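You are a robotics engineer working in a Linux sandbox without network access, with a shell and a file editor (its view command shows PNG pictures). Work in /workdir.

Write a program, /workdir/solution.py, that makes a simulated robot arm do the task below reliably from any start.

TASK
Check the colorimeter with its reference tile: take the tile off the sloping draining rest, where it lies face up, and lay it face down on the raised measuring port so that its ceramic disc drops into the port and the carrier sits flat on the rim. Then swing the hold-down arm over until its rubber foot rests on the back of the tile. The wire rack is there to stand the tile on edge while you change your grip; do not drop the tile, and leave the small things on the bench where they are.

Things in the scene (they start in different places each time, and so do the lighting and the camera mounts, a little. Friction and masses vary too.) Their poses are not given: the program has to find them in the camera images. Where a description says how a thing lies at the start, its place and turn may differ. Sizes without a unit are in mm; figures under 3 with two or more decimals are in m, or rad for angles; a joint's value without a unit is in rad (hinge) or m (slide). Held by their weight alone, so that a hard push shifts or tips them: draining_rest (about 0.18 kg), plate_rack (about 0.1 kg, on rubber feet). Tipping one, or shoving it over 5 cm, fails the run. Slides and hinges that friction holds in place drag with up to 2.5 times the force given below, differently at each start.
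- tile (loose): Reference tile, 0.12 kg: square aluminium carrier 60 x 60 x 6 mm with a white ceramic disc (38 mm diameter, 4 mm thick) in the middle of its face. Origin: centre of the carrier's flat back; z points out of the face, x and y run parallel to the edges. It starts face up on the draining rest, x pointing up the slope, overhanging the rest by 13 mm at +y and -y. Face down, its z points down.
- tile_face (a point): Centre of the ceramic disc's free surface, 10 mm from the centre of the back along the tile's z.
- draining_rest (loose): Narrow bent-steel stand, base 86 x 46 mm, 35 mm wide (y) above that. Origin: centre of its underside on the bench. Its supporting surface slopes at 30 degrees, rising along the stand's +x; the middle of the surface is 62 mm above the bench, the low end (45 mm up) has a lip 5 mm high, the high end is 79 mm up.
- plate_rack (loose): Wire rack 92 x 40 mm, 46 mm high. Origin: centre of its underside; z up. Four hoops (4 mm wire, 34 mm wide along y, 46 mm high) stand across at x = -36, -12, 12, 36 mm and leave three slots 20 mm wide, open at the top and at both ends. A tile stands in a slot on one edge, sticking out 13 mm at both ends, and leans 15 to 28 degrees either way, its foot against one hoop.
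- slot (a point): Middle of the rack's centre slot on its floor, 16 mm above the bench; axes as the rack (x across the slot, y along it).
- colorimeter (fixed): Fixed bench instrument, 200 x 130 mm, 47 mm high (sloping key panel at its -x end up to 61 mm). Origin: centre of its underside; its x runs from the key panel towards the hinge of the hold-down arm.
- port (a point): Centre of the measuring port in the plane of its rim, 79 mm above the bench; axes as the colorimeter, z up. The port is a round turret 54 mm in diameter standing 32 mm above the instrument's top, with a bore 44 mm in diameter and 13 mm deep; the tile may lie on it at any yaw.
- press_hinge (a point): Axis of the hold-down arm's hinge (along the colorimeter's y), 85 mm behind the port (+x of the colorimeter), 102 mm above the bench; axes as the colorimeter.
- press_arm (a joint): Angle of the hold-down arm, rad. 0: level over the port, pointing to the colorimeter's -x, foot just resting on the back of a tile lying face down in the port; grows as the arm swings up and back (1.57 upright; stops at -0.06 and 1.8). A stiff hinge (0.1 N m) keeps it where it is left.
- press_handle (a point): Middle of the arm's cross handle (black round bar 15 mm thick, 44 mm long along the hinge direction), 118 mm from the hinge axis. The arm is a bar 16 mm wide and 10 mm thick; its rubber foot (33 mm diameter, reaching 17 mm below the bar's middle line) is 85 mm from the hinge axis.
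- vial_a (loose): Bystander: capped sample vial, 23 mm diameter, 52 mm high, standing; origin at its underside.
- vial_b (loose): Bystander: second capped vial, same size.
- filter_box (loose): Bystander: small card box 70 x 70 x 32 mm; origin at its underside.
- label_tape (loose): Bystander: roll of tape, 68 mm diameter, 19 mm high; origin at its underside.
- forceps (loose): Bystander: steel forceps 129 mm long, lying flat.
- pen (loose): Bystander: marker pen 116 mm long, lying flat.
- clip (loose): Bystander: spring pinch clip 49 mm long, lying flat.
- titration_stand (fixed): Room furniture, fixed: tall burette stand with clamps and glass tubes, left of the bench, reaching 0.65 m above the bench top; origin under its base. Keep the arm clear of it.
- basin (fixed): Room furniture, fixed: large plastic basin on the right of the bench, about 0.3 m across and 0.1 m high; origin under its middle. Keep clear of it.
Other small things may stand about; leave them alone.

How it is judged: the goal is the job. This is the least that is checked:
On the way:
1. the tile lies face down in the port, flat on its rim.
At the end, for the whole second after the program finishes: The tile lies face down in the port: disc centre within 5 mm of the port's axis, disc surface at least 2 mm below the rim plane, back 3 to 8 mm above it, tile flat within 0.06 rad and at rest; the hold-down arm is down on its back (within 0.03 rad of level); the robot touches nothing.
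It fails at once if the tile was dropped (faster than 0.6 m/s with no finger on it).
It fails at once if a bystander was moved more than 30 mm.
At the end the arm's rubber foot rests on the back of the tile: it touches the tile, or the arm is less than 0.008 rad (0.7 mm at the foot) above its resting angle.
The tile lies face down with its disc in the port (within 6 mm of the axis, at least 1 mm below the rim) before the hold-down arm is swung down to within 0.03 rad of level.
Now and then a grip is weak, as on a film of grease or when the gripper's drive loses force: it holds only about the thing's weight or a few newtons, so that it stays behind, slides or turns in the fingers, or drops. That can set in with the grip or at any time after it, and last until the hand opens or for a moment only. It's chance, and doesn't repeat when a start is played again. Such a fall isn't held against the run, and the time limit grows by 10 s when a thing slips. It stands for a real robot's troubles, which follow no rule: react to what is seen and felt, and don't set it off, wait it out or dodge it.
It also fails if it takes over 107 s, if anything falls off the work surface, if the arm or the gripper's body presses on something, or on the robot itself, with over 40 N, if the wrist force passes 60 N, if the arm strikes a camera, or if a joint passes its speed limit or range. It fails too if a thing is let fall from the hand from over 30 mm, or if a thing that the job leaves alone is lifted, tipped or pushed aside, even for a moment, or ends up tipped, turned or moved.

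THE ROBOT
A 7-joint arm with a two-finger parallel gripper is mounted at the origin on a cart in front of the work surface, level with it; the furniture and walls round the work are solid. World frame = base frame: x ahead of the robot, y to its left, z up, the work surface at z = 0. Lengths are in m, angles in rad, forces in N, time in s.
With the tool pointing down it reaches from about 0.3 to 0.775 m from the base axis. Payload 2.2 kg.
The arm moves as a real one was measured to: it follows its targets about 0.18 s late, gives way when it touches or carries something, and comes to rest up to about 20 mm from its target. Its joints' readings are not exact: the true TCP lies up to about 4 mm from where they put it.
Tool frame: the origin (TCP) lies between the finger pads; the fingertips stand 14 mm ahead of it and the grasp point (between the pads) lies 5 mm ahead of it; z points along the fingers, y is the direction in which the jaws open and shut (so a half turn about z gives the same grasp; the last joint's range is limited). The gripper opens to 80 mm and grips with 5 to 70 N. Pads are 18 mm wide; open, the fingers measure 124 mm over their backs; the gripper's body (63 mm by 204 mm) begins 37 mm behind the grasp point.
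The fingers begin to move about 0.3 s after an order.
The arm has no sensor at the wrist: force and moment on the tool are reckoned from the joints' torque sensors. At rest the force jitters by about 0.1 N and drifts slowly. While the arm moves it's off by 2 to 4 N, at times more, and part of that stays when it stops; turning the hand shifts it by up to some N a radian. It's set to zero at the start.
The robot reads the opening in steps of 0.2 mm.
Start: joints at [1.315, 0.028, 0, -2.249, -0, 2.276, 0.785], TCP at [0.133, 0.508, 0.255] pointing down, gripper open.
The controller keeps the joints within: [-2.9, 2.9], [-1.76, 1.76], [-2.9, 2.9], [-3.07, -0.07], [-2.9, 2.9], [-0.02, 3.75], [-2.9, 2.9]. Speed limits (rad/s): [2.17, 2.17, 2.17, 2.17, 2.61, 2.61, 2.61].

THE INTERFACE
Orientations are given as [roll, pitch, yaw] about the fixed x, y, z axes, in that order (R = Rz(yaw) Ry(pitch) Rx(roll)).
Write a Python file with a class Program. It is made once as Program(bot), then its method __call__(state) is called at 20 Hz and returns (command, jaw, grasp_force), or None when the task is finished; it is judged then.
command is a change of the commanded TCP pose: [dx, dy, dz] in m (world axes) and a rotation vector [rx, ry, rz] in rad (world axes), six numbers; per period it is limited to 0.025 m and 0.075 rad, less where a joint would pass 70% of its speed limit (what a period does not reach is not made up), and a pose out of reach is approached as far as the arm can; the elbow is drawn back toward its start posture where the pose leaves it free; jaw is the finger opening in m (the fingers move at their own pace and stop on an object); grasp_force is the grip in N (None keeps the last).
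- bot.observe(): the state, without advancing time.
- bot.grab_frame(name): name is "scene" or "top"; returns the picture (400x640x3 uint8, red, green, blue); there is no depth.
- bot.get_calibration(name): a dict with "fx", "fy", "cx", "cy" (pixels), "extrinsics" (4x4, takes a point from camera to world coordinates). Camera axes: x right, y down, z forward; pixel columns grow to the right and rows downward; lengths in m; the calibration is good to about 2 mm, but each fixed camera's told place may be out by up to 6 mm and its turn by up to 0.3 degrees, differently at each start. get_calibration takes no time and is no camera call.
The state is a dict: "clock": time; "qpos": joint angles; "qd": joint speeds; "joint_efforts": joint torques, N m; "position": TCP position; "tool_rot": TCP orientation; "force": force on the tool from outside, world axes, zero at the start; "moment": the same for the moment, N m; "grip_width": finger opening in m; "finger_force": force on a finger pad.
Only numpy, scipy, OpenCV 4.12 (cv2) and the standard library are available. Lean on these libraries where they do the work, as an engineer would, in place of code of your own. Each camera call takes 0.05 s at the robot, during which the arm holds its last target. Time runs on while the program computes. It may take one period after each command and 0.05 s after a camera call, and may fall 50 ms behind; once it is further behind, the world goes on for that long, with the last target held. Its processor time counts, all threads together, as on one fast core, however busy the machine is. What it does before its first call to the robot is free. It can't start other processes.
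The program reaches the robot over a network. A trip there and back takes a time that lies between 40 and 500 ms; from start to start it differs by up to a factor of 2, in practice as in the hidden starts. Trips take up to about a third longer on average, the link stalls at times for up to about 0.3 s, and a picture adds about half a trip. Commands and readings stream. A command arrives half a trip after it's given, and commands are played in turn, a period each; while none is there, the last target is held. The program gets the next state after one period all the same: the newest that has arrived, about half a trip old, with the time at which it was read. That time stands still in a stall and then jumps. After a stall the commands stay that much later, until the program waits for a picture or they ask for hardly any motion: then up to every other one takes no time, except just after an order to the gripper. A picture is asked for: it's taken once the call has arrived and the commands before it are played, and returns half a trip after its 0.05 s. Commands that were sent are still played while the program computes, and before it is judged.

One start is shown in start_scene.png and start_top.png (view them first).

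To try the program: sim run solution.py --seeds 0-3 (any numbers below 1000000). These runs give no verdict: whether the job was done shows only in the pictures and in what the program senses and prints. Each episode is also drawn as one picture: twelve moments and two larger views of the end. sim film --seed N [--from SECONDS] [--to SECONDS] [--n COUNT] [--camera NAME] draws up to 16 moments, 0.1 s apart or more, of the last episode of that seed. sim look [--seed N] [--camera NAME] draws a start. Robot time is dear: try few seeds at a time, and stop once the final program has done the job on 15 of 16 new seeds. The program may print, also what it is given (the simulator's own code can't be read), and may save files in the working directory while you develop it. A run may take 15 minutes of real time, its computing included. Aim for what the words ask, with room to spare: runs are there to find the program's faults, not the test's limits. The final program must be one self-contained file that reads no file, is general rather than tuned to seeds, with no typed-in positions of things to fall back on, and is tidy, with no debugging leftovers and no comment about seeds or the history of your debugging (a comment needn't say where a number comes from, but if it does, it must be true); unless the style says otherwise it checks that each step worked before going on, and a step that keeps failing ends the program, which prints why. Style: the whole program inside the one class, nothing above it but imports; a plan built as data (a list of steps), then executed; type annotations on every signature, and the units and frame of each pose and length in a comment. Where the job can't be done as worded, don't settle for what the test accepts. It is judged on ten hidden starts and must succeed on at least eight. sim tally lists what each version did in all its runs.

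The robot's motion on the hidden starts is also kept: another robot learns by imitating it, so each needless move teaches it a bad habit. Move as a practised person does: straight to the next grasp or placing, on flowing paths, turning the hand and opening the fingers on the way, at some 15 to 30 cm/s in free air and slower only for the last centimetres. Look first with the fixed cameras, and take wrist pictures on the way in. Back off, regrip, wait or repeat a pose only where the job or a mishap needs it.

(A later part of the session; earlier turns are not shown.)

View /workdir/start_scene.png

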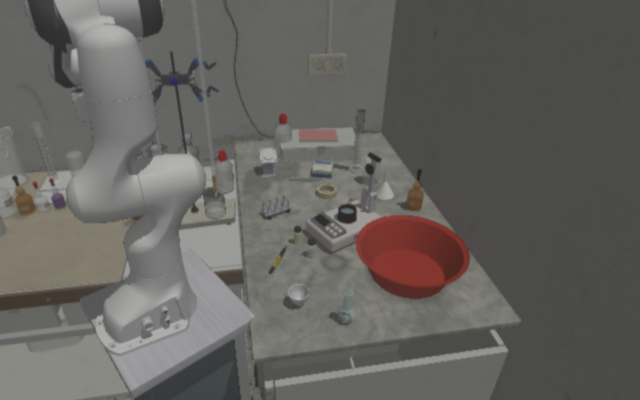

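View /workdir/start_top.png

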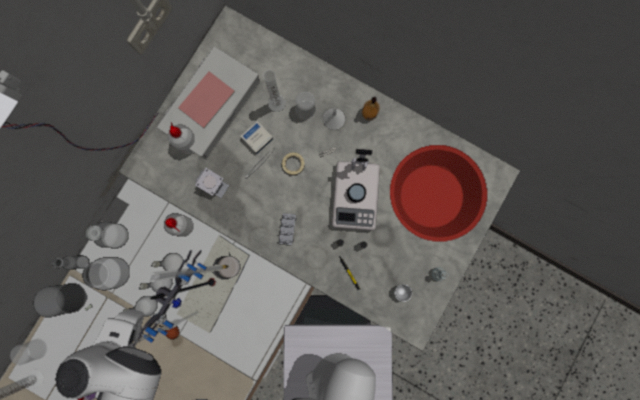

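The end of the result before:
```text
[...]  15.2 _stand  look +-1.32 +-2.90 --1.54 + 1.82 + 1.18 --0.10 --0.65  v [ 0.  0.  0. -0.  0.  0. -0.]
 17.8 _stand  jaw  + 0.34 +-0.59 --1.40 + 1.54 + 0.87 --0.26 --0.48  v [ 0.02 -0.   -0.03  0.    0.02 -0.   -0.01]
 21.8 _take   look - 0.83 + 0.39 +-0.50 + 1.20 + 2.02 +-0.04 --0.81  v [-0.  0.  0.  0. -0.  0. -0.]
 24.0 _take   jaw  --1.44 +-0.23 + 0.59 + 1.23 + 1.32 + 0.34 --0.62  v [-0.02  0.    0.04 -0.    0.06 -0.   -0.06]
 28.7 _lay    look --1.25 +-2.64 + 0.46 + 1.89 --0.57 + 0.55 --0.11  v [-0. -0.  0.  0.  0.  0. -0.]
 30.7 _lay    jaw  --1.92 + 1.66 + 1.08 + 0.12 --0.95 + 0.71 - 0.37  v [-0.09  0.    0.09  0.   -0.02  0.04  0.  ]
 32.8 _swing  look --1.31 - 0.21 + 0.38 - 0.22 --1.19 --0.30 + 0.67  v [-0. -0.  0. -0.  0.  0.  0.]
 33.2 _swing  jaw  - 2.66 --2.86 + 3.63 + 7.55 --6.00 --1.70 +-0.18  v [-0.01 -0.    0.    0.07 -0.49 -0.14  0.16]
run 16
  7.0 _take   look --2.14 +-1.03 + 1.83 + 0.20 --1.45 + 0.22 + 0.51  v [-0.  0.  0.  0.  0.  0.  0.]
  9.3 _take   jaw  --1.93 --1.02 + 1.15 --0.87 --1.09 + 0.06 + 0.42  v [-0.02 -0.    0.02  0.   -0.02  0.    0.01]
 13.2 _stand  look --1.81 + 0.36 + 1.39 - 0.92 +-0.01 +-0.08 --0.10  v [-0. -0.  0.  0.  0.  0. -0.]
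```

```bash
cd /workdir; wc -l solution.py; sed -n 1,430p solution.py
```

```bash
cd /workdir; sed -n '431,$p' solution.py | head -c 29000
```

```text
1135 solution.py
from typing import Any, Callable, Iterator, NamedTuple, Optional, Sequence

import cv2
import numpy as np
from scipy.linalg import block_diag
from scipy.optimize import least_squares
from scipy.spatial.transform import Rotation


class Program:
    """Turns the reference tile over by way of the rack, seats it in the port and lowers the arm.

    Lengths are in m, angles in rad and frames are the world's (the robot's base) unless a comment
    says otherwise. A *frame* is a 4x4 matrix from a thing's axes to the world's. A *pose* is
    [x, y, z, heading, tilt] and describes the hand (origin at the grasp point) or the tile (origin
    in the middle of the carrier) with its y axis level: at tilt 0 its z axis points down, and
    with growing tilt it swings towards the heading. A *hold* is [x, z, tilt] of the tile in the
    hand's axes. A *way* is a list of (pose, speed in m/s on the stretch that leads to it).
    """

    class Failure(Exception):
        """A step did not have the effect it should have."""

    class Shape(NamedTuple):
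        """Flat faces in the order in which they hide one another, in the thing's own axes (m)."""
        corners: np.ndarray
        cuts: np.ndarray
        normals: np.ndarray
        patches: np.ndarray  # for each face, the index of its patch of one colour
        names: list  # for each patch, (material, side it faces)

    class View(NamedTuple):
        """One picture with what was known when it was taken."""
        camera: dict
        image: np.ndarray
        bands: np.ndarray
        depth: np.ndarray  # m from the camera to the arm or the gripper's body, pixel by pixel
        links: np.ndarray  # frames of the links and the hand by the joints' readings

    class Mark(NamedTuple):
        """A black spot whose place in a picture tells where its owner is."""
        items: list  # (shape, frame) of the spot and its surroundings, the farthest first
        index: int  # of the item that bears the spot, at its origin
        probes: np.ndarray  # m, in that item's axes: where to compare it with the picture
        radius: float  # pixels round each probe
        error: float  # m by which it may be out for reasons not modelled

    class Step(NamedTuple):
        """One entry of the plan."""
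        action: str
        heading: float = 0.0  # of the hand, rad, world
        tilt: float = 0.0  # of the hand when it takes the tile, rad
        slot: float = 0.0  # middle of the slot along the rack's x, m
        avoid: str = ""  # "stand" or "lever" if the way there gives that thing a wide berth

    class Stage(NamedTuple):
        """How things stand between two steps."""
        hand: np.ndarray  # pose, world
        leave: list  # way on which the hand gets clear, world
        tile: np.ndarray  # pose, world
        hold: Optional[np.ndarray] = None

    PERIOD = 0.05  # s
    FAST, NEAR, SLOW = 0.28, 0.13, 0.05  # m/s in free air, close to things, and for the last bit
    JAW_OPEN, GRIP_FORCE = 0.08, 40.0  # m, N
    TRIES = 4

    # The arm: Denavit-Hartenberg rows (a in m, d in m, alpha in rad), and joint angles in rad.
    LINKS = np.array([[0, .333, 0], [0, 0, -1], [0, .316, 1], [.0825, 0, 1], [-.0825, .384, -1],
                      [0, 0, 1], [.088, 0, 1]]) * [1, 1, np.pi / 2]
    TO_FLANGE, TO_GRASP, TCP_TO_GRASP = 0.107, 0.2106, 0.005  # m along the last joint's axis
    HOME = np.array([1.315, 0.028, 0, -2.249, 0, 2.276, 0.785])
    LOW = np.array([-2.9, -1.76, -2.9, -3.07, -2.9, -0.02, -2.9])
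    HIGH = np.array([2.9, 1.76, 2.9, -0.65, 2.9, 3.75, 2.9])  # the elbow stays short of straight
    POSTURE_PULL = 0.033 * np.array([0, 1, 1, 1, 1, 1, 0])  # share per period
    JOINT_STEP = 0.058  # rad per period
    # How the arm gives way, fitted to its recorded motion.
    FLANGE_STIFFNESS = np.array([615, 615, 615, 12.3, 12.3, 12.3])  # N/m and N m/rad
    JOINT_STIFFNESS = np.array([31, 24, 39, 20, 28, 20, 8])  # N m/rad
    JOINT_FRICTION = 0.85 * np.array([1.32, 1.14, 0.55, 1.18, 0.72, 0.35, 0.38])  # N m
    SAG = 4.2  # N, downward at the flange

    # Heights above the bench, m.
    RIM, SLOT_FLOOR, HINGE_HEIGHT, CRUISE = 0.079, 0.016, 0.102, 0.125
    HINGE_BACK, HANDLE_REACH, HANDLE_RADIUS = 0.085, 0.118, 0.0075  # m, colorimeter's axes
    LEAN_RELEASE, LEAN_REST = 0.18, 0.30  # rad from upright, face downward, of the tile in a slot

    # Rough looks of each material against the bench: brightness and blueness in grey levels.
    PAINT = {"carrier": (25, 5), "disc": (45, 0), "black": (-90, 2), "black rim": (-90, 2),
             "base": (-30, 5), "far end": (15, 5), "near end": (15, 5), "leg": (-10, 5),
             "slope": (0, 5), "plate": (15, 5), "sill": (-5, 5), "post": (10, 5), "bar": (-15, 5),
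             "panel": (-40, 5), "key": (40, 5), "window": (-30, 5), "finger": (20, 3)}
    # Red, green, blue to brightness and two colour differences, which count double.
    MIX = np.array([[1, 1, 1], [1, 0, -1], [1, -2, 1]]).T * [3 ** -.5, 2 * 2 ** -.5, 2 * 6 ** -.5]
    SUBPIXELS, BLUR, NOISE = 5, 0.8, 7.0  # per pixel; pixels; grey levels
    CELL = 0.003  # m, of the map of the bench
    SEARCH, FINE = 5.1, 0.3  # pixels: how far from its expected place, and how finely, a mark is sought

    def __init__(self, bot: Any) -> None:
        self.bot = bot
        self.shapes = self._make_shapes()
        self.balls = self._make_balls()
        self.state: dict = {}
        self.cameras: dict = {}
        self.trip = 0.0  # s, there and back over the link
        self.jaw = self.JAW_OPEN
        self.joints = self.HOME.copy()  # the controller's targets, as reckoned here
        self.sliding = np.zeros(7)  # -1 to 1: the way each joint last moved
        self.sent = self._frames(self.HOME)[7]  # commanded frame of the hand
        self.assist = np.zeros(6)  # m and rad, world: added to the command against friction
        self.trim = np.zeros(6)  # m and rad, world: added to it against the last error measured
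        self.bias = np.zeros(3)  # m, world: where the cameras see the hand, less its reading
        self.bias_doubt = np.diag([0.0045, 0.0045, 0.002]) ** 2  # its covariance, m^2
        self.draws = np.random.default_rng(0).standard_normal((40000, 6))
        self.aim = self._pose(self.sent, self.HOME[0])  # pose the hand is meant to have
        self.script = self._run()

    def __call__(self, state: dict) -> Optional[tuple]:
        self.state = state
        command = next(self.script, None)
        return None if command is None else (command, self.jaw, self.GRIP_FORCE)

    # ------------------------------------------------------------------ the job

    def _run(self) -> Iterator[np.ndarray]:
        """Looks, plans and carries out the plan; after a mishap it looks and plans afresh."""
        actions = {"take": self._take, "stand": self._stand, "lay": self._lay,
                   "swing": self._swing}
        try:
            self._survey()
            for _ in range(self.TRIES):
                plan = self._plan()
                try:
                    for step in plan:
                        yield from actions[step.action](step)
                    print("Done: the tile is in the port and the hold-down arm is on it.")
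                    return
                except self.Failure as failure:
                    print(f"Step '{step.action}' failed: {failure}.")
                    yield from self._recover()
            print(f"Stopped: {self.TRIES} tries have failed.")
        except self.Failure as failure:
            print(f"Stopped: {failure}.")

    def _take(self, step: Step) -> Iterator[np.ndarray]:
        """Grips the tile by two opposite edges."""
        approach, _, _ = self._ways(step, self.stage)
        self.jaw = self.JAW_OPEN
        yield from self._move(approach)
        yield from self._look_at_hand()
        _, final, after = self._ways(step, self.stage)
        yield from self._move(final, gentle=True)
        yield from self._rest()
        if np.linalg.norm(self._hand()[:3] - after.hand[:3]) > 0.007:
            raise self.Failure("the fingers did not get round the tile")
        hold = self._hold(self._hand(), after.tile)
        yield from self._set_jaw(0.0)
        if not self._has_tile():
            raise self.Failure("the fingers closed without the tile between them")
        self.stage = after._replace(hold=hold)

    def _stand(self, step: Step) -> Iterator[np.ndarray]:
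        """Stands the tile in the rack so that it comes to lean with its face downward."""
        approach, _, _ = self._ways(step, self.stage)
        yield from self._move(approach)
        yield from self._look_at_hand()
        _, final, after = self._ways(step, self.stage)
        yield from self._move(final, gentle=True)
        yield from self._rest()
        if self._hand()[2] - after.hand[2] > 0.005:
            raise self.Failure("the tile did not reach the floor of the slot")
        self.stage = after
        yield from self._set_jaw(self.JAW_OPEN)

    def _lay(self, step: Step) -> Iterator[np.ndarray]:
        """Lays the tile face down with its disc in the port."""
        approach, _, _ = self._ways(step, self.stage)
        yield from self._move(approach)
        yield from self._look_at_hand()
        _, final, after = self._ways(step, self.stage)
        yield from self._move(final, gentle=True)
        yield from self._rest()
        self.stage = after
        yield from self._set_jaw(self.JAW_OPEN)
        yield from self._move(after.leave)
        self.stage = after._replace(hand=self.aim, leave=[])
        yield from self._look_at_hand()

    def _swing(self, step: Step) -> Iterator[np.ndarray]:
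        """Pushes the handle over with closed fingers until the foot is felt to rest on the tile."""
        approach, final, after = self._ways(step, self.stage)
        self.jaw = 0.0
        yield from self._move(approach + final)
        yield from self._rest()
        height = self._hand()[2] - after.hand[2]
        yield from self._move(after.leave)
        self.stage = after._replace(hand=self.aim, leave=[])
        yield from self._hold_still(4)
        self.lever = self._find_lever(self._views())
        if self.lever > 0.06 or abs(height) > 0.004:
            raise self.Failure("the hold-down arm is not resting on the tile")

    def _recover(self) -> Iterator[np.ndarray]:
        yield from self._hold_still(2)
        raise self.Failure("no recovery")

    # ------------------------------------------------------------------ ways of the steps

    def _ways(self, step: Step, stage: Stage) -> tuple:
        """The way to the step's place, the way on from there into contact, and the stage after."""
        approach, final, after = {"take": self._ways_take, "stand": self._ways_stand,
                                  "lay": self._ways_lay, "swing": self._ways_swing}[step.action](step, stage)
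        start = stage.leave[-1][0] if stage.leave else stage.hand
        return stage.leave + self._detour(step.avoid, start, approach[0][0]) + approach, final, after

    def _detour(self, avoid: str, start: np.ndarray, end: np.ndarray) -> list:
        """Way between two poses that bends away from the burette stand or the hold-down arm."""
        way = []
        if avoid == "stand":
            limit = np.arctan2(self.stand[1, 3], self.stand[0, 3]) - 0.62  # bearing, rad
            for share in (0.15, 0.85):
                pose = start + share * (end - start)
                excess = np.arctan2(pose[1], pose[0]) - limit
                if excess > 0.03:
                    way.append(np.r_[self._upright([0, 0, 0], -excess)[:3, :3] @ pose[:3], pose[3:]])
        if avoid == "lever":
            hinge = (self.colorimeter @ [self.HINGE_BACK + 0.02, 0, 0, 1])[:2]
            for share in (0.45, 0.8):
                pose = start + share * (end - start)
                pose[:2] += 0.055 * self._unit(pose[:2] - hinge)
                way.append(pose)
        return [(self._moved(pose, [0, 0, max(self.CRUISE - pose[2], 0)]), self.FAST) for pose in way]

    def _ways_take(self, step: Step, stage: Stage) -> tuple:
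        tile = self._turned(stage.tile, step.heading)
        grip = np.r_[tile[:4], step.tilt]
        fingers, along = self._frame(grip)[:3, 2], self._frame(tile)[:3, 0]
        grip[:3] -= 0.005 * (fingers @ along) * along
        grip[2] = max(grip[2], 0.009 * (np.cos(step.tilt) + abs(np.sin(step.tilt))) + 0.001)
        approach = [(self._moved(grip, -0.058 * fingers + [0, 0, 0.012]), self.FAST),
                    (self._moved(grip, -0.040 * fingers), self.NEAR)]
        final = [(self._moved(grip, -0.033 * fingers), self.SLOW), (grip, 1.3 * self.SLOW)]
        # A tile on edge is drawn out half way between upright and its lean.
        up = np.array([0, 0, 1]) + (along * np.sign(along[2]) if abs(along[2]) > 0.8 else 0)
        clear = self._moved(grip, up / up[2] * (0.04 if abs(along[2]) > 0.8 else 0.02))
        high = self._moved(clear, [0, 0, max(self.CRUISE - clear[2], 0.02)])
        leave = [(clear, 0.7 * self.NEAR), (high, self.FAST)]
        return approach, final, self.Stage(grip, leave, tile, self._hold(grip, tile))

    def _ways_stand(self, step: Step, stage: Stage) -> tuple:
        side = np.sign(stage.hold[2])  # the face looks along the heading, or against it
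        slot = self.rack @ [step.slot, 0, self.SLOT_FLOOR, 1]
        face = side * np.array([np.cos(step.heading), np.sin(step.heading), 0])

        def tile(forward: float, height: float, lean: float) -> np.ndarray:
            """Pose of the tile, its middle so far (m) towards its face and above the floor."""
            middle = slot[:3] + forward * face + [0, 0, height]
            return np.r_[middle, step.heading, side * (np.pi / 2 - lean)]

        def hand(height: float, lean: float) -> np.ndarray:
            return self._holding(tile(0.0005, height, lean), stage.hold)

        approach = [(hand(0.095, 0.0), self.FAST), (hand(0.070, 0.04), self.NEAR)]
        final = [(hand(0.065, 0.04), self.SLOW), (hand(0.045, 0.08), self.SLOW),
                 (hand(0.028, self.LEAN_RELEASE), self.SLOW)]
        down = hand(0.030, self.LEAN_RELEASE)
        leave = [(self._moved(down, -0.045 * self._frame(down)[:3, 2]), self.NEAR)]
        return approach, final, self.Stage(down, leave, tile(0.003, 0.0295, self.LEAN_REST))

    def _ways_lay(self, step: Step, stage: Stage) -> tuple:
        tile = np.r_[self.colorimeter[:2, 3], self.RIM + 0.003, step.heading, 0]
        down = self._holding(tile, stage.hold)
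        approach = [(self._moved(down, [0, 0, 0.040]), self.FAST),
                    (self._moved(down, [0, 0, 0.015]), self.NEAR)]
        final = [(self._moved(down, [0, 0, 0.011]), 0.4 * self.SLOW),
                 (self._moved(down, [0, 0, -0.004]), 0.6 * self.SLOW)]
        away = -0.04 * self._frame(down)[:3, 2] + [0, 0, 0.02]
        return approach, final, self.Stage(down, [(self._moved(down, away), self.NEAR)], tile)

    def _ways_swing(self, step: Step, stage: Stage) -> tuple:
        def hand(angle: float, back: float = 0.0, up: float = 0.0) -> np.ndarray:
            """Pose in which the fingertips touch the handle, shifted (m) in the colorimeter's axes.

            The handle lies on the fingers' side while the arm is upright, and under their tips
            when it is level.
            """
            reach = np.interp(angle, [0.3, 1.2], [0.009, -0.010]) + self.HANDLE_REACH
            x = self.HINGE_BACK - reach * np.cos(angle) + self.HANDLE_RADIUS * np.sin(angle)
            z = self.HINGE_HEIGHT + reach * np.sin(angle) + self.HANDLE_RADIUS * np.cos(angle)
            point = self.colorimeter @ [x + 0.009 + back, 0, z + 0.009 + up, 1]
            return np.r_[point[:3], step.heading, 0]

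        behind = 0.02 * np.sin(self.lever)
        approach = [(hand(self.lever, -3.5 * behind, 0.040), self.FAST),
                    (hand(self.lever, -0.6 * behind, 0.050), self.FAST),
                    (hand(self.lever, behind, 0.036), self.FAST),
                    (hand(self.lever, 0.7 * behind, 0.002), self.NEAR)]
        final = [(hand(angle), 1.2 * self.NEAR) for angle in np.arange(self.lever, 0.15, -0.15)]
        final += [(hand(0.12), self.NEAR), (hand(0, up=-0.007), self.SLOW)]
        return approach, final, self.Stage(hand(0), [(hand(0, up=0.05), self.NEAR)], stage.tile)

    def _way_round_stand(self) -> list:
        """Way from the start to the bench, between the burette stand and the robot's own base."""
        radius = np.hypot(*self.stand[:2, 3])
        bearing = np.arctan2(self.stand[1, 3], self.stand[0, 3])
        # Rows: bearing (rad) and distance (m) from the base, less those of the stand; height (m).
        turns = [(0.56, 0.02, 0.27), (0.56, -0.09, 0.28), (0.30, -0.15, 0.28), (-0.05, -0.155, 0.27),
                 (-0.45, -0.135, 0.25), (-0.68, -0.04, 0.22)]
        return [(np.array([(radius + out) * np.cos(bearing + turn),
                           (radius + out) * np.sin(bearing + turn), height, bearing + turn, 0]),
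                 self.FAST) for turn, out, height in turns]

    # ------------------------------------------------------------------ planning

    def _plan(self) -> list:
        """The list of steps that does the rest of the job with the most room and least motion."""
        routes = [(0.0, [], self.stage._replace(hand=self.aim), self.joints)]
        if not self._seated(self.stage.tile):
            held = routes if self.stage.hold is not None else self._extend(routes, "take")
            routes = self._extend(held, "lay")
            if not routes:
                standing = self._extend(held[:8], "stand")
                routes = self._extend(self._extend(standing[:6], "take")[:10], "lay")
        routes = self._extend(routes[:8], "swing")
        if not routes:
            raise self.Failure("there is no way to do the job within reach and clear of things")
        return routes[0][1]

    def _options(self, action: str, stage: Stage) -> list:
        """The ways in which an action might be done from a stage."""
        start = stage.leave[-1][0] if stage.leave else stage.hand

        def headings(base: float, spacing: float, swing: float) -> np.ndarray:
            """Headings (rad) so far from the hand's at most, within the last joint's range."""
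            turns = base + spacing * (np.round((start[3] - base) / spacing) + np.arange(-11, 12))
            return turns[(abs(turns - start[3]) < swing) & (abs(turns - 1.0) < 3.3)]

        if action == "take":
            flat = abs(np.sin(stage.tile[4])) < 0.2
            tilts = np.radians([-48, -43, -38, -33, -27, -20, 0, 20, 27, 33, 38, 43, 48])
            return [self.Step(action, heading, tilt)
                    for heading in headings(stage.tile[3], np.pi / 2 if flat else np.pi, 1.8)
                    for tilt in tilts
                    if self._useful_grip(self._turned(stage.tile, heading)[4], tilt)]
        if action == "stand":
            return [self.Step(action, heading, slot=slot) for slot in (-0.024, 0.0, 0.024)
                    for heading in headings(self._yaw(self.rack), np.pi, 4.4)]
        yaw = self._yaw(self.colorimeter)
        if action == "lay":
            # The hand keeps to the side of the port away from the hold-down arm.
            return [self.Step(action, heading) for heading in headings(yaw, np.pi / 10, 3.3)
                    if abs(stage.hold[2]) < 1.0 and np.sin(stage.hold[2]) * np.cos(heading - yaw) < 0.05]
        return [self.Step(action, heading) for heading in headings(yaw, np.pi, 3.2)]

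    def _useful_grip(self, tile_tilt: float, hand_tilt: float) -> bool:
        """Whether a grip lets the hand lay the tile down, or else stand it up, at a workable tilt."""
        between = abs(self._wrap(tile_tilt - hand_tilt))
        return between < 1.0 or (abs(tile_tilt) > 1.5 and between < 2.45)

    def _extend(self, routes: list, action: str) -> list:
        """Adds one action to each route in every possible way and keeps the workable, best first.

        A route is (cost, steps, stage, joint angles).
        """
        trials = [(route, step) for route in routes for step in self._options(action, route[2])]
        grown, close = self._rehearse(trials)
        grown += self._rehearse(close)[0]
        best: dict = {}
        for route in sorted(grown, key=lambda route: route[0]):
            hold = route[2].hold
            best.setdefault((route[1][-1][:2], tuple(route[2].tile.round(3)),
                             None if hold is None else round(hold[2], 2)), route)
        return list(best.values())

    def _rehearse(self, trials: list) -> tuple:
        """Follows the arm through each (route, step) in thought, four periods at a time.

        Returns the workable longer routes, and trials with a detour for those that cut it fine.
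        """
        if not trials:
            return [], []
        ways = [self._ways(step, route[2]) for route, step in trials]
        paths = [self._timed(route[2].hand, approach + final)[::-4][::-1]
                 for (route, _), (approach, final, _) in zip(trials, ways)]
        length = max(len(path) for path in paths) + 3
        goals = self._frame(np.stack([path[np.minimum(np.arange(length), len(path) - 1)]
                                      for path in paths], 1))
        track = [np.array([route[3] for route, _ in trials])]
        for goal in goals:
            track.append(self._follow(track[-1], goal, periods=4))
        hops, track = abs(np.diff(track, axis=0)), np.array(track[1:])
        frames = self._frames(track)
        miss = np.linalg.norm(frames[..., 7, :3, 3] - goals[..., :3, 3], axis=-1).max(0)
        play = np.minimum(track - self.LOW, self.HIGH - track)
        gaps, wanted = self._clearance(frames, with_lever=trials[0][1].action != "swing")
        # Getting clear of the last place is the same for every option, so it is not weighed.
        for index, (route, _) in enumerate(trials):
            if route[2].leave:
                common = len(self._timed(route[2].hand, route[2].leave)) // 4 - 2
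                gaps[:common, index], play[:common, index] = 1, 1
        gaps, play = gaps.min(0), play.min(0)
        costs = (8 * (np.clip(1 - gaps / wanted, 0, None) ** 2).sum(1)
                 + 6 * (np.clip(1 - play / 0.25, 0, None) ** 2).sum(1)
                 + 0.4 * hops.sum((0, 2))
                 + 3 * np.clip(hops / (4 * self.JOINT_STEP) - 1.3, 0, None).max((0, 2)))
        workable = (miss < 0.012) & (play.min(1) > 0.02) & (gaps.min(1) > -0.015)
        grown = [(route[0] + cost + self._dislike(step, after), route[1] + [step], after, joints)
                 for (route, step), (_, _, after), cost, joints, good
                 in zip(trials, ways, costs, track[-1], workable) if good]
        return grown, [(route, step._replace(avoid=name)) for (route, step), gap in zip(trials, gaps)
                       for name, index in (("stand", 0), ("lever", 6)) if (gap[index:index + 1] < 0.02).any()]

    def _dislike(self, step: Step, after: Stage) -> float:
        """Cost of an outer slot, or of a hand that hides the tile on the port from the cameras."""
        if step.action == "stand":
            return 20 * abs(step.slot)
        if step.action == "lay":
            fingers = self._frame(after.hand)[:3, 2]
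            sights = [self._unit(after.hand[:3] - camera["extrinsics"][:3, 3]) @ fingers
                      for camera in self.cameras.values()]
            return float(sum(8 * max(sight - limit, 0) for sight, limit in zip(sights, (0.84, 0.6))))
        return 0.0

    def _clearance(self, frames: np.ndarray, with_lever: bool) -> tuple:
        """Gap (m) between the robot and each obstacle, the stand first, and the gap wanted."""
        hinge = self.colorimeter @ self._upright([self.HINGE_BACK, 0, self.HINGE_HEIGHT], pitch=self.lever)
        # Each obstacle: the gap wanted (m) and its blocks. A block: frame; middle and half sizes
        # in that frame (mm); radius added round about (mm).
        obstacles = [
            (0.03, [(self.stand, (-10, 26, 400), (112, 2, 43), 3), (self.stand, (-10, 9, 400), (86, 10, 56), 4),
```

```text
                    (self.stand, (63, 10, 325), (0, 0, 325), 7), (self.stand, (-82, 10, 325), (0, 0, 325), 7)]),
            (0.025, [(np.eye(4), (0, 0, -1000), (2000, 2000, 1020), 0)]),
            (0.02, [(self.basin, (0, 0, 50), (0, 0, 50), 150)]),
            (0.012, [(self.rest @ self._tile_on_rest(), (2, 0, -13), (34, 18, 10), 0),
                     (self.rest, (0, 0, 25), (28, 18, 25), 0)]),
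            (0.012, [(self.rack, (0, 0, 23), (38, 17, 23), 0)]),
            (0.015, [(self.colorimeter, (0, 0, 24), (100, 65, 24), 0),
                     (self.colorimeter, (-72, 0, 30), (25, 58, 31), 0),
                     (self.colorimeter, (0, 0, 40), (0, 0, 39), 27)]),
            (0.025, [(self.colorimeter, (85, 0, 55), (12, 24, 58), 0), (hinge, (-40, 0, 0), (40, 8, 5), 0),
                     (hinge, (-96, 0, -5), (30, 22, 13), 0)])][:7 if with_lever else 6]
        middles, radii = self._placed_balls(frames)
        points = middles.reshape(-1, 3).T.astype(np.float32)

        def gap(frame: np.ndarray, middle: tuple, half: tuple, radius: float) -> np.ndarray:
            centre = frame[:3, 3] @ frame[:3, :3] + np.divide(middle, 1000)
            local = np.float32(frame[:3, :3].T) @ points - np.float32(centre)[:, None]
            x, y, z = np.maximum(abs(local) - np.float32(half)[:, None] / 1000, 0)
            beside = np.maximum(np.sqrt(x * x + y * y) - radius / 1000, 0)
            return (np.sqrt(beside * beside + z * z).reshape(middles.shape[:-1]) - radii).min(-1)

        return (np.stack([np.min([gap(*block) for block in blocks], 0) for _, blocks in obstacles], -1),
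                np.array([wanted for wanted, _ in obstacles]))

    @staticmethod
    def _make_balls() -> list:
        """Balls that cover the arm: (link, middles in that link's axes in m, radius in m)."""
        rods = [(2, (0, 0, -.22), (0, 0, -.07), .058, 4), (3, (0, 0, -.055), (0, 0, .055), .057, 4),
                (4, (0, 0, -.33), (0, .003, -.222), .055, 5), (4, (0, .05, -.2), (0, .09, -.03), .03, 8),
                (4, (0, -.005, 0), (0, .085, 0), .048, 4), (5, (.04, 0, -.005), (.08, 0, -.005), .046, 2),
                (6, (0, 0, -.035), (0, 0, .085), .043, 5), (6, (.042, .042, .09), (.042, .042, .09), .028, 1)]
        rods += [(7, (side * x, -.09, z), (side * x, .09, z), .012, 8)
                 for side in (-1, 1) for x, z in ((.011, -.049), (.02, -.088))]
        return [(link, np.linspace(a, b, count), radius) for link, a, b, radius, count in rods]

    def _placed_balls(self, frames: np.ndarray) -> tuple:
        """Middles (m, world) and radii (m) of the balls that cover the arm."""
        middles = [points @ frames[..., link, :3, :3].swapaxes(-1, -2) + frames[..., link, None, :3, 3]
                   for link, points, _ in self.balls]
        radii = [np.full(len(points), radius) for _, points, radius in self.balls]
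        return np.concatenate(middles, -2), np.concatenate(radii)

    # ------------------------------------------------------------------ motion

    def _timed(self, start: np.ndarray, way: list) -> np.ndarray:
        """One pose per period along a way, with its corners rounded and its ends eased."""
        poses = np.array([start] + [pose for pose, _ in way])
        hops = abs(np.diff(poses, axis=0))
        spans = np.max([np.linalg.norm(hops[:, :3], axis=1) / [speed for _, speed in way],
                        hops[:, 3] / 1.1, hops[:, 4] / 0.8], axis=0)
        times = np.r_[0, np.cumsum(spans + 1e-4)]
        window = np.hanning(10)[1:-1]
        clock = np.arange(2 - len(window), times[-1] / self.PERIOD + len(window)) * self.PERIOD
        return np.column_stack([np.convolve(np.interp(clock, times, column), window / window.sum(),
                                            "valid") for column in poses.T])

    def _move(self, way: list, gentle: bool = False) -> Iterator[np.ndarray]:
        """Follows a way, more slowly where a joint needs it; stops at a blow or a lost tile."""
        path = np.vstack([self.aim, self._timed(self.aim, way)])
        start_force = self.state["force"]
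        progress, pace = 0.0, 1.0
        while progress < len(path) - 1:
            ahead = path[min(int(progress) + 3, len(path) - 1)]
            need = abs(self._follow(self.joints, self._target(ahead), 3) - self.joints).max() / 2.5
            pace = min(pace + 0.1, 1.0, max(self.JOINT_STEP / (need + 1e-9), 0.2))
            progress += pace
            yield self._command(np.array([np.interp(progress, range(len(path)), c) for c in path.T]))
            if np.linalg.norm(self.state["force"] - start_force) > (12 if gentle else 22):
                raise self.Failure("the arm ran into something")
            if self.stage.hold is not None and not self._has_tile():
                raise self.Failure("the tile slipped out of the fingers")

    def _target(self, pose: np.ndarray) -> np.ndarray:
        return self._nudged(self._frame(pose), self.trim)

    def _command(self, pose: np.ndarray) -> np.ndarray:
        """The period's command for a pose, led by as much as friction and sag hold the arm back."""
        self.aim, target = pose, self._target(pose)
        joints = self._follow(self.joints, target)
        self.sliding = np.clip(self.sliding + (joints - self.joints) / 0.002, -1, 1)
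        self.joints = joints
        frames = self._frames(joints)
        flange = self._jacobian(frames, frames[6, :3, 3] + self.TO_FLANGE * frames[6, :3, 2])
        stiffness = flange.T * self.FLANGE_STIFFNESS @ flange + np.diag(self.JOINT_STIFFNESS)
        lead = np.linalg.solve(stiffness, self.JOINT_FRICTION * self.sliding + self.SAG * flange[2])
        self.assist += 0.4 * (self._jacobian(frames, frames[7, :3, 3]) @ lead - self.assist)
        before, self.sent = self.sent, self._nudged(target, self.assist)
        tcp = np.array([0, 0, -self.TCP_TO_GRASP, 1])
        return np.r_[((self.sent - before) @ tcp)[:3], self._offset(before, self.sent)[3:]]

    def _hold_still(self, periods: int) -> Iterator[np.ndarray]:
        for _ in range(periods):
            yield self._command(self.aim)

    def _rest(self) -> Iterator[np.ndarray]:
        """Waits until the readings show the arm at rest after the last command."""
        played = self.state["clock"] + self.trip
        while self.state["clock"] < played + 0.8:
            yield self._command(self.aim)
            frames = self._frames(self.state["qpos"])
            speed = np.linalg.norm(self._jacobian(frames, frames[7, :3, 3])[:3] @ self.state["qd"])
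            if self.state["clock"] > played + 0.15 and speed < 0.004:
                return

    def _set_jaw(self, opening: float) -> Iterator[np.ndarray]:
        """Opens or closes the fingers and waits until they are open, shut or gripping."""
        self.jaw = opening
        deadline = self.state["clock"] + self.trip + 1.5
        while self.state["clock"] < deadline:
            yield self._command(self.aim)
            if abs(self.state["grip_width"] - opening) < 0.008:
                return
            if opening == 0 and self.state["finger_force"] > 0.5 * self.GRIP_FORCE:
                return

    def _has_tile(self) -> bool:
        return 0.055 < self.state["grip_width"] < 0.066

    def _hand(self) -> np.ndarray:
        """Pose of the hand by the newest reading, corrected by what the cameras last showed."""
        frame = self._frames(self.state["qpos"])[7]
        return self._moved(self._pose(frame, self.aim[3]), self.bias)

    def _anchor(self) -> None:
        """Takes the hand's measured pose for its aim without moving it, so that ways end true."""
        target, self.aim = self._target(self.aim), self._hand()
        measured = self._nudged(self._frames(self.state["qpos"])[7], np.r_[self.bias, 0, 0, 0])
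        self.trim = self._offset(measured, target)

    # ------------------------------------------------------------------ geometry

    @staticmethod
    def _wrap(angle: float) -> float:
        return (angle + np.pi) % (2 * np.pi) - np.pi

    @staticmethod
    def _unit(vector: np.ndarray) -> np.ndarray:
        return vector / np.linalg.norm(vector)

    @staticmethod
    def _yaw(frame: np.ndarray) -> float:
        return float(np.arctan2(frame[1, 0], frame[0, 0]))

    @staticmethod
    def _moved(pose: np.ndarray, shift: Sequence[float]) -> np.ndarray:
        """A pose shifted by a vector (m, world)."""
        return np.r_[pose[:3] + shift, pose[3:]]

    @staticmethod
    def _upright(origin: Sequence[float], yaw: float = 0.0, pitch: float = 0.0,
                 roll: float = 0.0) -> np.ndarray:
        """Frame at an origin (m) whose z axis points up when pitch and roll (rad) are zero."""
        frame = np.eye(4)
        frame[:3, :3] = Rotation.from_euler("xyz", [roll, pitch, yaw]).as_matrix()
        frame[:3, 3] = origin
        return frame

    @staticmethod
    def _frame(pose: np.ndarray) -> np.ndarray:
        """Frames of poses of any batch shape."""
        x, y, z, heading, tilt = np.moveaxis(pose, -1, 0)
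        ch, sh, ct, st, zero = np.cos(heading), np.sin(heading), np.cos(tilt), np.sin(tilt), 0 * x
        rows = [[ch * ct, sh, ch * st, x], [sh * ct, -ch, sh * st, y], [st, zero, -ct, z],
                [zero, zero, zero, zero + 1]]
        return np.moveaxis(np.array(rows), (0, 1), (-2, -1))

    def _pose(self, frame: np.ndarray, near_heading: float) -> np.ndarray:
        """Pose of a frame, its heading within half a turn of the one given."""
        heading = near_heading + self._wrap(np.arctan2(frame[0, 1], -frame[1, 1]) - near_heading)
        return np.r_[frame[:3, 3], heading, np.arctan2(frame[2, 0], -frame[2, 2])]

    def _turned(self, tile: np.ndarray, heading: float) -> np.ndarray:
        """The same square tile, described with the heading of its edge nearest to the one given."""
        quarters = round((heading - tile[3]) / (np.pi / 2))
        tilt = np.arctan2(np.sin(tile[4]) * round(np.cos(quarters * np.pi / 2)), np.cos(tile[4]))
        return np.r_[tile[:3], tile[3] + quarters * np.pi / 2, tilt]

    def _hold(self, hand: np.ndarray, tile: np.ndarray) -> np.ndarray:
        """The hold that a hand pose has on a tile pose."""
        x, _, z = (tile[:3] - hand[:3]) @ self._frame(hand)[:3, :3]
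        return np.array([x, z, self._wrap(tile[4] - hand[4])])

    def _holding(self, tile: np.ndarray, hold: np.ndarray) -> np.ndarray:
        """Pose of the hand that puts a held tile at a pose."""
        hand = np.r_[tile[:4], self._wrap(tile[4] - hold[2])]
        return self._moved(hand, -self._frame(hand)[:3, :3] @ [hold[0], 0, hold[1]])

    def _seated(self, tile: np.ndarray) -> bool:
        """Whether a tile pose is flat on the rim with the disc in the port."""
        return bool(np.linalg.norm(tile[:2] - self.colorimeter[:2, 3]) < 0.004
                    and abs(tile[2] - self.RIM - 0.003) < 0.002 and abs(tile[4]) < 0.06)

    @staticmethod
    def _nudged(frame: np.ndarray, offset: np.ndarray) -> np.ndarray:
        """A frame shifted (m) and turned about its origin (rotation vector), in world axes."""
        result = frame.copy()
        result[:3, 3] += offset[:3]
        result[:3, :3] = Rotation.from_rotvec(offset[3:]).as_matrix() @ frame[:3, :3]
        return result

    @staticmethod
    def _offset(start: np.ndarray, end: np.ndarray) -> np.ndarray:
        """Shift (m) and rotation vector (rad), in world axes, from some frames to others."""
        turn = Rotation.from_matrix(end[..., :3, :3] @ start[..., :3, :3].swapaxes(-1, -2))
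        return np.concatenate([end[..., :3, 3] - start[..., :3, 3], turn.as_rotvec()], -1)

    def _frames(self, joints: np.ndarray) -> np.ndarray:
        """Frames of the seven links and of the hand, for joint angles of any batch shape."""
        a, d, alpha = self.LINKS.T
        c, s, ca, sa = np.cos(joints), np.sin(joints), np.cos(alpha), np.sin(alpha)
        frames = np.zeros(joints.shape[:-1] + (8, 4, 4))
        for row, entries in enumerate([(c, -s, 0, a), (s * ca, c * ca, -sa, -d * sa),
                                       (s * sa, c * sa, ca, d * ca), (0, 0, 0, 1)]):
            for column, entry in enumerate(entries):
                frames[..., :7, row, column] = entry
        frames[..., 7, :, :] = self._upright([0, 0, self.TO_GRASP], yaw=-np.pi / 4)
        for link in range(1, 8):
            frames[..., link, :, :] = frames[..., link - 1, :, :] @ frames[..., link, :, :]
        return frames

    @staticmethod
    def _jacobian(frames: np.ndarray, point: np.ndarray) -> np.ndarray:
        """Velocity and turning rate, in world axes, of a point on the hand per joint speed."""
        axes = frames[..., :7, :3, 2]
        arms = point[..., None, :] - frames[..., :7, :3, 3]
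        return np.concatenate([np.cross(axes, arms), axes], -1).swapaxes(-1, -2)

    def _follow(self, joints: np.ndarray, goal: np.ndarray, periods: int = 1) -> np.ndarray:
        """Joint angles at which the robot's controller reaches a hand frame some periods on."""
        for pull in (periods * self.POSTURE_PULL * (self.HOME - joints), 0 * joints):
            frames = self._frames(joints)
            jacobian = self._jacobian(frames, frames[..., 7, :3, 3])
            transposed = jacobian.swapaxes(-1, -2)
            error = self._offset(frames[..., 7, :, :], goal)[..., None] - jacobian @ pull[..., None]
            change = transposed @ np.linalg.solve(jacobian @ transposed + 1e-4 * np.eye(6), error)
            joints = joints + pull + np.clip(change[..., 0], -0.4, 0.4)
        return joints

    # ------------------------------------------------------------------ finding things

    def _views(self) -> list:
        """A fresh picture from each camera: the top one first."""
        views = []
        for name, camera in self.cameras.items():
            image = self.bot.grab_frame(name)
            self.state = self.bot.observe()
            views.append((camera, image, self.state["qpos"], self.state["clock"]))
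        self.trip = float(np.clip((views[1][3] - views[0][3] - 0.05) / 1.5, 0.05, 0.8))
        return [self._view(*view[:3]) for view in views]

    def _view(self, camera: dict, image: np.ndarray, joints: np.ndarray) -> View:
        links = self._frames(joints)
        depth = np.full(image.shape[:2], np.inf, np.float32)
        # Corners of the gripper's body in the hand's axes, m.
        body = np.array([[sx * 0.0195, sy * y, z, 1] for sx in (-1, 1) for sy in (-1, 1)
                         for y, z in ((0.102, -0.037), (0.095, -0.11))])
        outline = self._project(camera, (body @ links[7].T)[:, :3] + self.bias)
        cv2.fillConvexPoly(depth, cv2.convexHull(np.int32(16 * outline)),
                           float(self._depth(camera, links[7, :3, 3]) - 0.07), shift=4)
        middles, radii = self._placed_balls(links)
        for distance, pixel, radius in sorted(zip(self._depth(camera, middles).tolist(),
                                                  np.int32(16 * self._project(camera, middles + self.bias)).tolist(),
                                                  radii), reverse=True):
            if radius > 0.02:
                disc = np.full_like(depth, np.inf)
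                cv2.circle(disc, pixel, round(16 * radius * camera["fx"] / distance), distance, -1, shift=4)
                depth = np.minimum(depth, disc)
        depth = cv2.erode(depth, cv2.getStructuringElement(cv2.MORPH_CROSS, (3, 3)))
        return self.View(camera, image, self._bands(image), depth, links)

    def _survey(self) -> None:
        """Finds everything at the start, and brings the two cameras into agreement on it."""
        self.cameras = {name: dict(self.bot.get_calibration(name)) for name in ("top", "scene")}
        views = self._views()
        # Rows: shape, the part of it that shows from above, its height (m), half its extent (m).
        wanted = [("colorimeter", "colorimeter", 0.07, 0.11), ("rack", "rack", 0.018, 0.055),
                  ("loaded rest", "resting tile", 0.068, 0.045)]
        found: list = []
        for name, top_part, height, extent in wanted:
            taken = [(frame, 0.12 if index == 0 else 0.06) for index, (frame, _) in enumerate(found)]
            guess, shift = self._search(views, name, top_part, height, extent, taken)
            found.append(self._refine(views, name, guess, shift))
        self.colorimeter, self.rack, self.rest = self._adjust_cameras(found, [w[2] for w in wanted])
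        self.lever = self._find_lever(views)
        self.stand, self.basin = self._find_furniture(views[0])
        tile = self._pose(self.rest @ self._tile_on_rest(), self._yaw(self.rest))
        self.stage = self.Stage(self.aim, self._way_round_stand(), tile)

    def _search(self, views: list, name: str, top_part: str, height: float, extent: float,
                taken: list) -> tuple:
        """Rough frame of an upright thing, and by how many pixels the scene camera disagrees."""
        top, scene = views
        xs, ys = np.arange(0.28, 0.82, self.CELL), np.arange(-0.3, 0.52, self.CELL)
        grid = np.dstack([*np.meshgrid(xs, ys), np.full((len(ys), len(xs)), height)])
        pixels = self._project(top.camera, grid).astype(np.float32)
        chart = self._bands(cv2.remap(top.image, pixels, None, cv2.INTER_CUBIC))
        half = round(extent / self.CELL)
        overhead = {"extrinsics": self._upright([0, 0, 100], roll=np.pi), "cx": half, "cy": half,
                    "fx": 100 / self.CELL, "fy": -100 / self.CELL}
        span, turns = (2 * np.pi, 1) if name == "colorimeter" else (np.pi, 4)
        yaws = np.arange(-span / 2, span / 2 - 0.01, np.pi / 20)
        scores = np.array([cv2.matchTemplate(chart, self._stencil(
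            overhead, [(self.shapes[top_part], self._upright([0, 0, 0], yaw))],
            (0, 0, 2 * half + 1, 2 * half + 1)), cv2.TM_CCORR_NORMED) for yaw in yaws])
        places, best = grid[half:-half, half:-half] * [1, 1, 0], scores.max(0)
        for frame, radius in taken:
            best[np.linalg.norm(places - frame[:3, 3], axis=2) < radius] = -1
        candidates = []
        for _ in range(4):
            cell = np.unravel_index(best.argmax(), best.shape)
            for quarter in range(turns):
                index = scores[:, cell[0], cell[1]].argmax()
                frame = self._upright(places[cell], yaws[index] + quarter * np.pi / 2)
                above = scores[(index + 10 * quarter) % len(yaws)][cell]
                aside = self._match(scene, [(self.shapes[name], frame)], 5)
                candidates.append((above + aside.max(), frame, cv2.minMaxLoc(aside)[3]))
            best[np.linalg.norm(places - places[cell], axis=2) < 0.035] = -1
        score, frame, peak = max(candidates, key=lambda candidate: candidate[0])
        if score < 0.5:
            raise self.Failure(f"the {name} cannot be found in the pictures")
        return frame, np.subtract(peak, 5)

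    def _refine(self, views: list, name: str, guess: np.ndarray, shift: np.ndarray) -> tuple:
        """Frames of an upright thing that best fit the top and the scene picture, each by itself."""
        scene = views[1].camera
        depth = self._depth(scene, guess[:3, 3])
        across = scene["extrinsics"][:3, :2]

        def frame(x: np.ndarray, view: "Program.View") -> np.ndarray:
            aside = across @ (x[3:] + shift * depth / scene["fx"]) * (view is views[1])
            return self._nudged(guess, np.r_[aside + [x[0], x[1], 0], 0, 0, x[2]])

        x, _ = self._fit(views, lambda x, view: [(self.shapes[name], frame(x, view))],
                         spread=[0.01, 0.01, 0.2, 0.01, 0.01], steps=[.001, .001, .03, .001, .001])
        return frame(x, views[0]), frame(x, views[1])

    def _adjust_cameras(self, found: list, heights: list) -> list:
        """Corrects the cameras, within their tolerance, so that both put things at one place."""
        cameras = list(self.cameras.values())
        told = [np.array(camera["extrinsics"]) for camera in cameras]
        seen = [self._project(camera, np.array([frames[index][:3, 3] + [0, 0, height]
                                                for frames, height in zip(found, heights)]))
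                for index, camera in enumerate(cameras)]
        tolerance = np.array([0.003] * 3 + [0.002] * 3)  # m and rad

        def errors(x: np.ndarray) -> np.ndarray:
            points = np.column_stack([x[12:].reshape(-1, 2), heights])
            for index, camera in enumerate(cameras):
                camera["extrinsics"] = self._nudged(told[index], x[6 * index:][:6] * tolerance)
            return np.r_[x[:12], np.ravel([self._project(camera, points) - pixels
                                           for camera, pixels in zip(cameras, seen)]) / 0.2]

        x = least_squares(errors, np.r_[np.zeros(12), np.ravel([top[:2, 3] for top, _ in found])]).x
        errors(x)
        return [self._upright([*place, 0], self._yaw(top))
                for place, (top, _) in zip(x[12:].reshape(-1, 2), found)]

    def _find_lever(self, views: list) -> float:
        """Angle (rad) of the hold-down arm."""
        def items(angle: float) -> list:
            hinge = self._upright([self.HINGE_BACK, 0, self.HINGE_HEIGHT], pitch=angle)
            return [(self.shapes["lever"], self.colorimeter @ hinge)]

        rough = max(np.arange(-0.04, 1.83, 0.04),
                    key=lambda angle: sum(self._match(view, items(angle), 1).max() for view in views))
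        x, _ = self._fit(views, lambda x, view: items(rough + x[0]), spread=[0.05], steps=[0.012])
        return float(rough + x[0])

    def _find_furniture(self, top: View) -> tuple:
        """Frames of the burette stand, by the blue pads of its clamp, and of the red basin."""
        red, green, blue = np.moveaxis(top.image.astype(float), 2, 0)
        pads = self._on_plane(top.camera, np.argwhere(blue > 1.5 * red + 15)[:, ::-1], 0.42)
        pads = pads[np.hypot(pads[:, 0], pads[:, 1]) < 0.53]
        pads = pads[np.arctan2(pads[:, 1], pads[:, 0]) > 0.6]
        if len(pads) < 20:
            raise self.Failure("the burette stand cannot be found in the pictures")
        along = np.linalg.svd(pads - pads.mean(0), full_matrices=False)[2][0]
        along *= np.sign(along[0] * pads[0, 1] - along[1] * pads[0, 0])
        spread = (pads - pads.mean(0)) @ along
        middle = pads.mean(0) + along * np.percentile(spread, [3, 97]).mean()
        stand = self._upright([middle[0], middle[1], 0], np.arctan2(along[1], along[0]))
        outlines = cv2.findContours((red > 1.6 * green + 10).astype(np.uint8), cv2.RETR_EXTERNAL,
                                    cv2.CHAIN_APPROX_NONE)[0]
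        centre = cv2.minEnclosingCircle(max(outlines, key=cv2.contourArea))[0]
        return stand, self._upright(self._on_plane(top.camera, np.array([centre]), 0.1)[0] * [1, 1, 0])

    def _look_at_hand(self) -> Iterator[np.ndarray]:
        """Measures where the fingers, and a tile between them, are among the things seen."""
        yield from self._hold_still(5)
        views = self._views()
        self._locate_hand(views)
        self._anchor()

    def _hand_marks(self, view: View, bias: np.ndarray, hold: Optional[np.ndarray]) -> list:
        """Marks on the wrist, the finger pads, and the screws of a tile held between them."""
        links = view.links.copy()
        links[:, :3, 3] += bias
        cap = links[5] @ self._upright([0.088, 0.072, 0], -0.2, roll=-np.pi / 2)
        window = links[6] @ self._upright([0.041, 0.041, 0.072], np.pi / 4, np.pi - 0.3)
        outline = np.array([[0.035 * np.cos(a), 0.033 * np.sin(a), 0] for a in np.arange(8) * np.pi / 4])
        half = self.state["grip_width"] / 2
        items = [(self.shapes["finger"], links[7] @ self._upright([0, side * half, 0], (1 - side) * np.pi / 2,
                                                                  roll=-np.pi / 2)) for side in (-1, 1)]
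        if (view.camera["extrinsics"][:3, 3] - links[7, :3, 3]) @ links[7, :3, 1] < 0:
            items.reverse()
        if hold is not None:
            items[1:1] = self._tile_items(view, links[7] @ self._upright([hold[0], 0, hold[1]], pitch=hold[2]))
        middle, pad = np.zeros((1, 3)), np.array([[0, 0, 0.004]])
        return ([self.Mark([(self.shapes["wrist cap"], cap)], 0, outline, 4.5, 0.0015),
                 self.Mark([(self.shapes["wrist window"], window)], 0, middle, 5, 0.0009),
                 self.Mark(items, 0, pad, 6, 0.0008), self.Mark(items, len(items) - 1, pad, 6, 0.0008)]
                + [self.Mark(items, index, middle, 3.2, 0.0006) for index in range(2, len(items) - 1)])

    def _tile_items(self, view: View, frame: np.ndarray) -> list:
        """The tile at a frame, followed by the four screws on the side that the camera sees."""
        side = np.sign((view.camera["extrinsics"][:3, 3] - frame[:3, 3]) @ frame[:3, 2])
        return [(self.shapes["tile"], frame)] + [
            (self.shapes["screw"], frame @ self._upright([x, y, 0.003 * side], roll=(1 - side) * np.pi / 2))
            for x in (-0.0243, 0.0243) for y in (-0.0243, 0.0243)]

    def _locate_hand(self, views: list) -> None:
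        """Updates the bias of the hand's reading, and the hold, from pictures."""
        hold = self.stage.hold
        # The bias changes a little with the arm's posture.
        doubt = block_diag(self.bias_doubt + 0.0014 ** 2 * np.eye(3), np.diag([0.0015, 0.0015, 0.04]) ** 2)
        x, doubt, _ = self._infer(views, lambda x, view: self._hand_marks(
            view, self.bias + x[:3], None if hold is None else hold + x[3:]), doubt)
        self.bias, self.bias_doubt = self.bias + x[:3], doubt[:3, :3]
        if hold is not None:
            self.stage = self.stage._replace(hold=hold + x[3:])

    def _infer(self, views: list, marks: Callable, doubt: np.ndarray) -> tuple:
        """Parameters, expected round zero with a covariance, that put marks(parameters, view) right.

        Also returns their covariance, and the logarithm of the odds that the marks are there at all.
        """
        count = len(doubt)
        draws = self.draws[:, :count] @ np.linalg.cholesky(doubt).T
        odds = np.zeros(len(draws))
        for view in views:
            pixels = self._project(view.camera, np.array([
                [mark.items[mark.index][1][:3, 3] for mark in marks(x, view)]
                for x in np.vstack([np.zeros(count), 1e-4 * np.eye(count)])]))
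            for mark, rates in zip(marks(np.zeros(count), view), (pixels[1:] - pixels[0]).swapaxes(0, 1)):
                chart = self._mark_odds(view, mark)
                if chart is not None:
                    cells = np.float32((draws @ rates / 1e-4 + self.SEARCH) / self.FINE).reshape(200, -1, 2)
                    odds += cv2.remap(chart, cells, None, cv2.INTER_LINEAR, borderValue=float(chart.min())).ravel()
        weights = np.exp(odds - odds.max())
        return (np.average(draws, 0, weights), np.cov(draws.T, aweights=weights, bias=True) + 1e-7 * np.eye(count),
                float(odds.max() + np.log(weights.mean())))

    def _mark_odds(self, view: View, mark: Mark) -> Optional[np.ndarray]:
        """Logarithm of the odds that a mark is there, for each small shift; None if it cannot show."""
        shape, frame = mark.items[mark.index]
        facing = self._unit(view.camera["extrinsics"][:3, 3] - frame[:3, 3]) @ frame[:3, 2]
        if len(shape.normals) == 1 and facing < 0.25:
            return None
        window = self._window(view.camera, [(shape, frame)], 6)
        cover, shown = self._cover(view.camera, mark.items, window), self._shown(view, frame, window)
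        patch = 1 + sum(len(other.names) for other, _ in mark.items[:mark.index])
        grid = np.dstack(np.meshgrid(*(np.arange(size) for size in window[2:]))) + window[:2]
        steps = np.arange(-self.SEARCH, self.SEARCH + 0.01, self.FINE)
        shifts = np.dstack(np.meshgrid(steps, steps)).reshape(-1, 1, 2)
        grey = cv2.cvtColor(view.image, cv2.COLOR_RGB2GRAY).astype(np.float32)
        odds = np.zeros(len(shifts))
        for probe in self._project(view.camera, mark.probes @ frame[:3, :3].T + frame[:3, 3]):
            used = shown & (np.linalg.norm(grid - probe, axis=2) < mark.radius)
            if used.sum() < 1.2 * mark.radius ** 2 or cover[used][:, patch].sum() < 0.7:
                continue
            # What the other patches explain is taken out; the rest should be dark at the spot.
            others = np.delete(cover[used], patch, 1)
            others = np.c_[np.ones(used.sum()), others[:, 1:][:, others[:, 1:].sum(0) > 2]]
            rid = np.eye(len(others)) - others @ np.linalg.solve(
                others.T @ others + np.diag(np.r_[0, np.full(others.shape[1] - 1, 0.3)]), others.T)
            spot = self._unit(rid @ cover[used][:, patch])
            seen = cv2.remap(grey, np.float32(grid[used] + shifts), None, cv2.INTER_CUBIC) @ rid
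            share = np.minimum(seen @ spot, 0) ** 2 / ((seen ** 2).sum(1)
```

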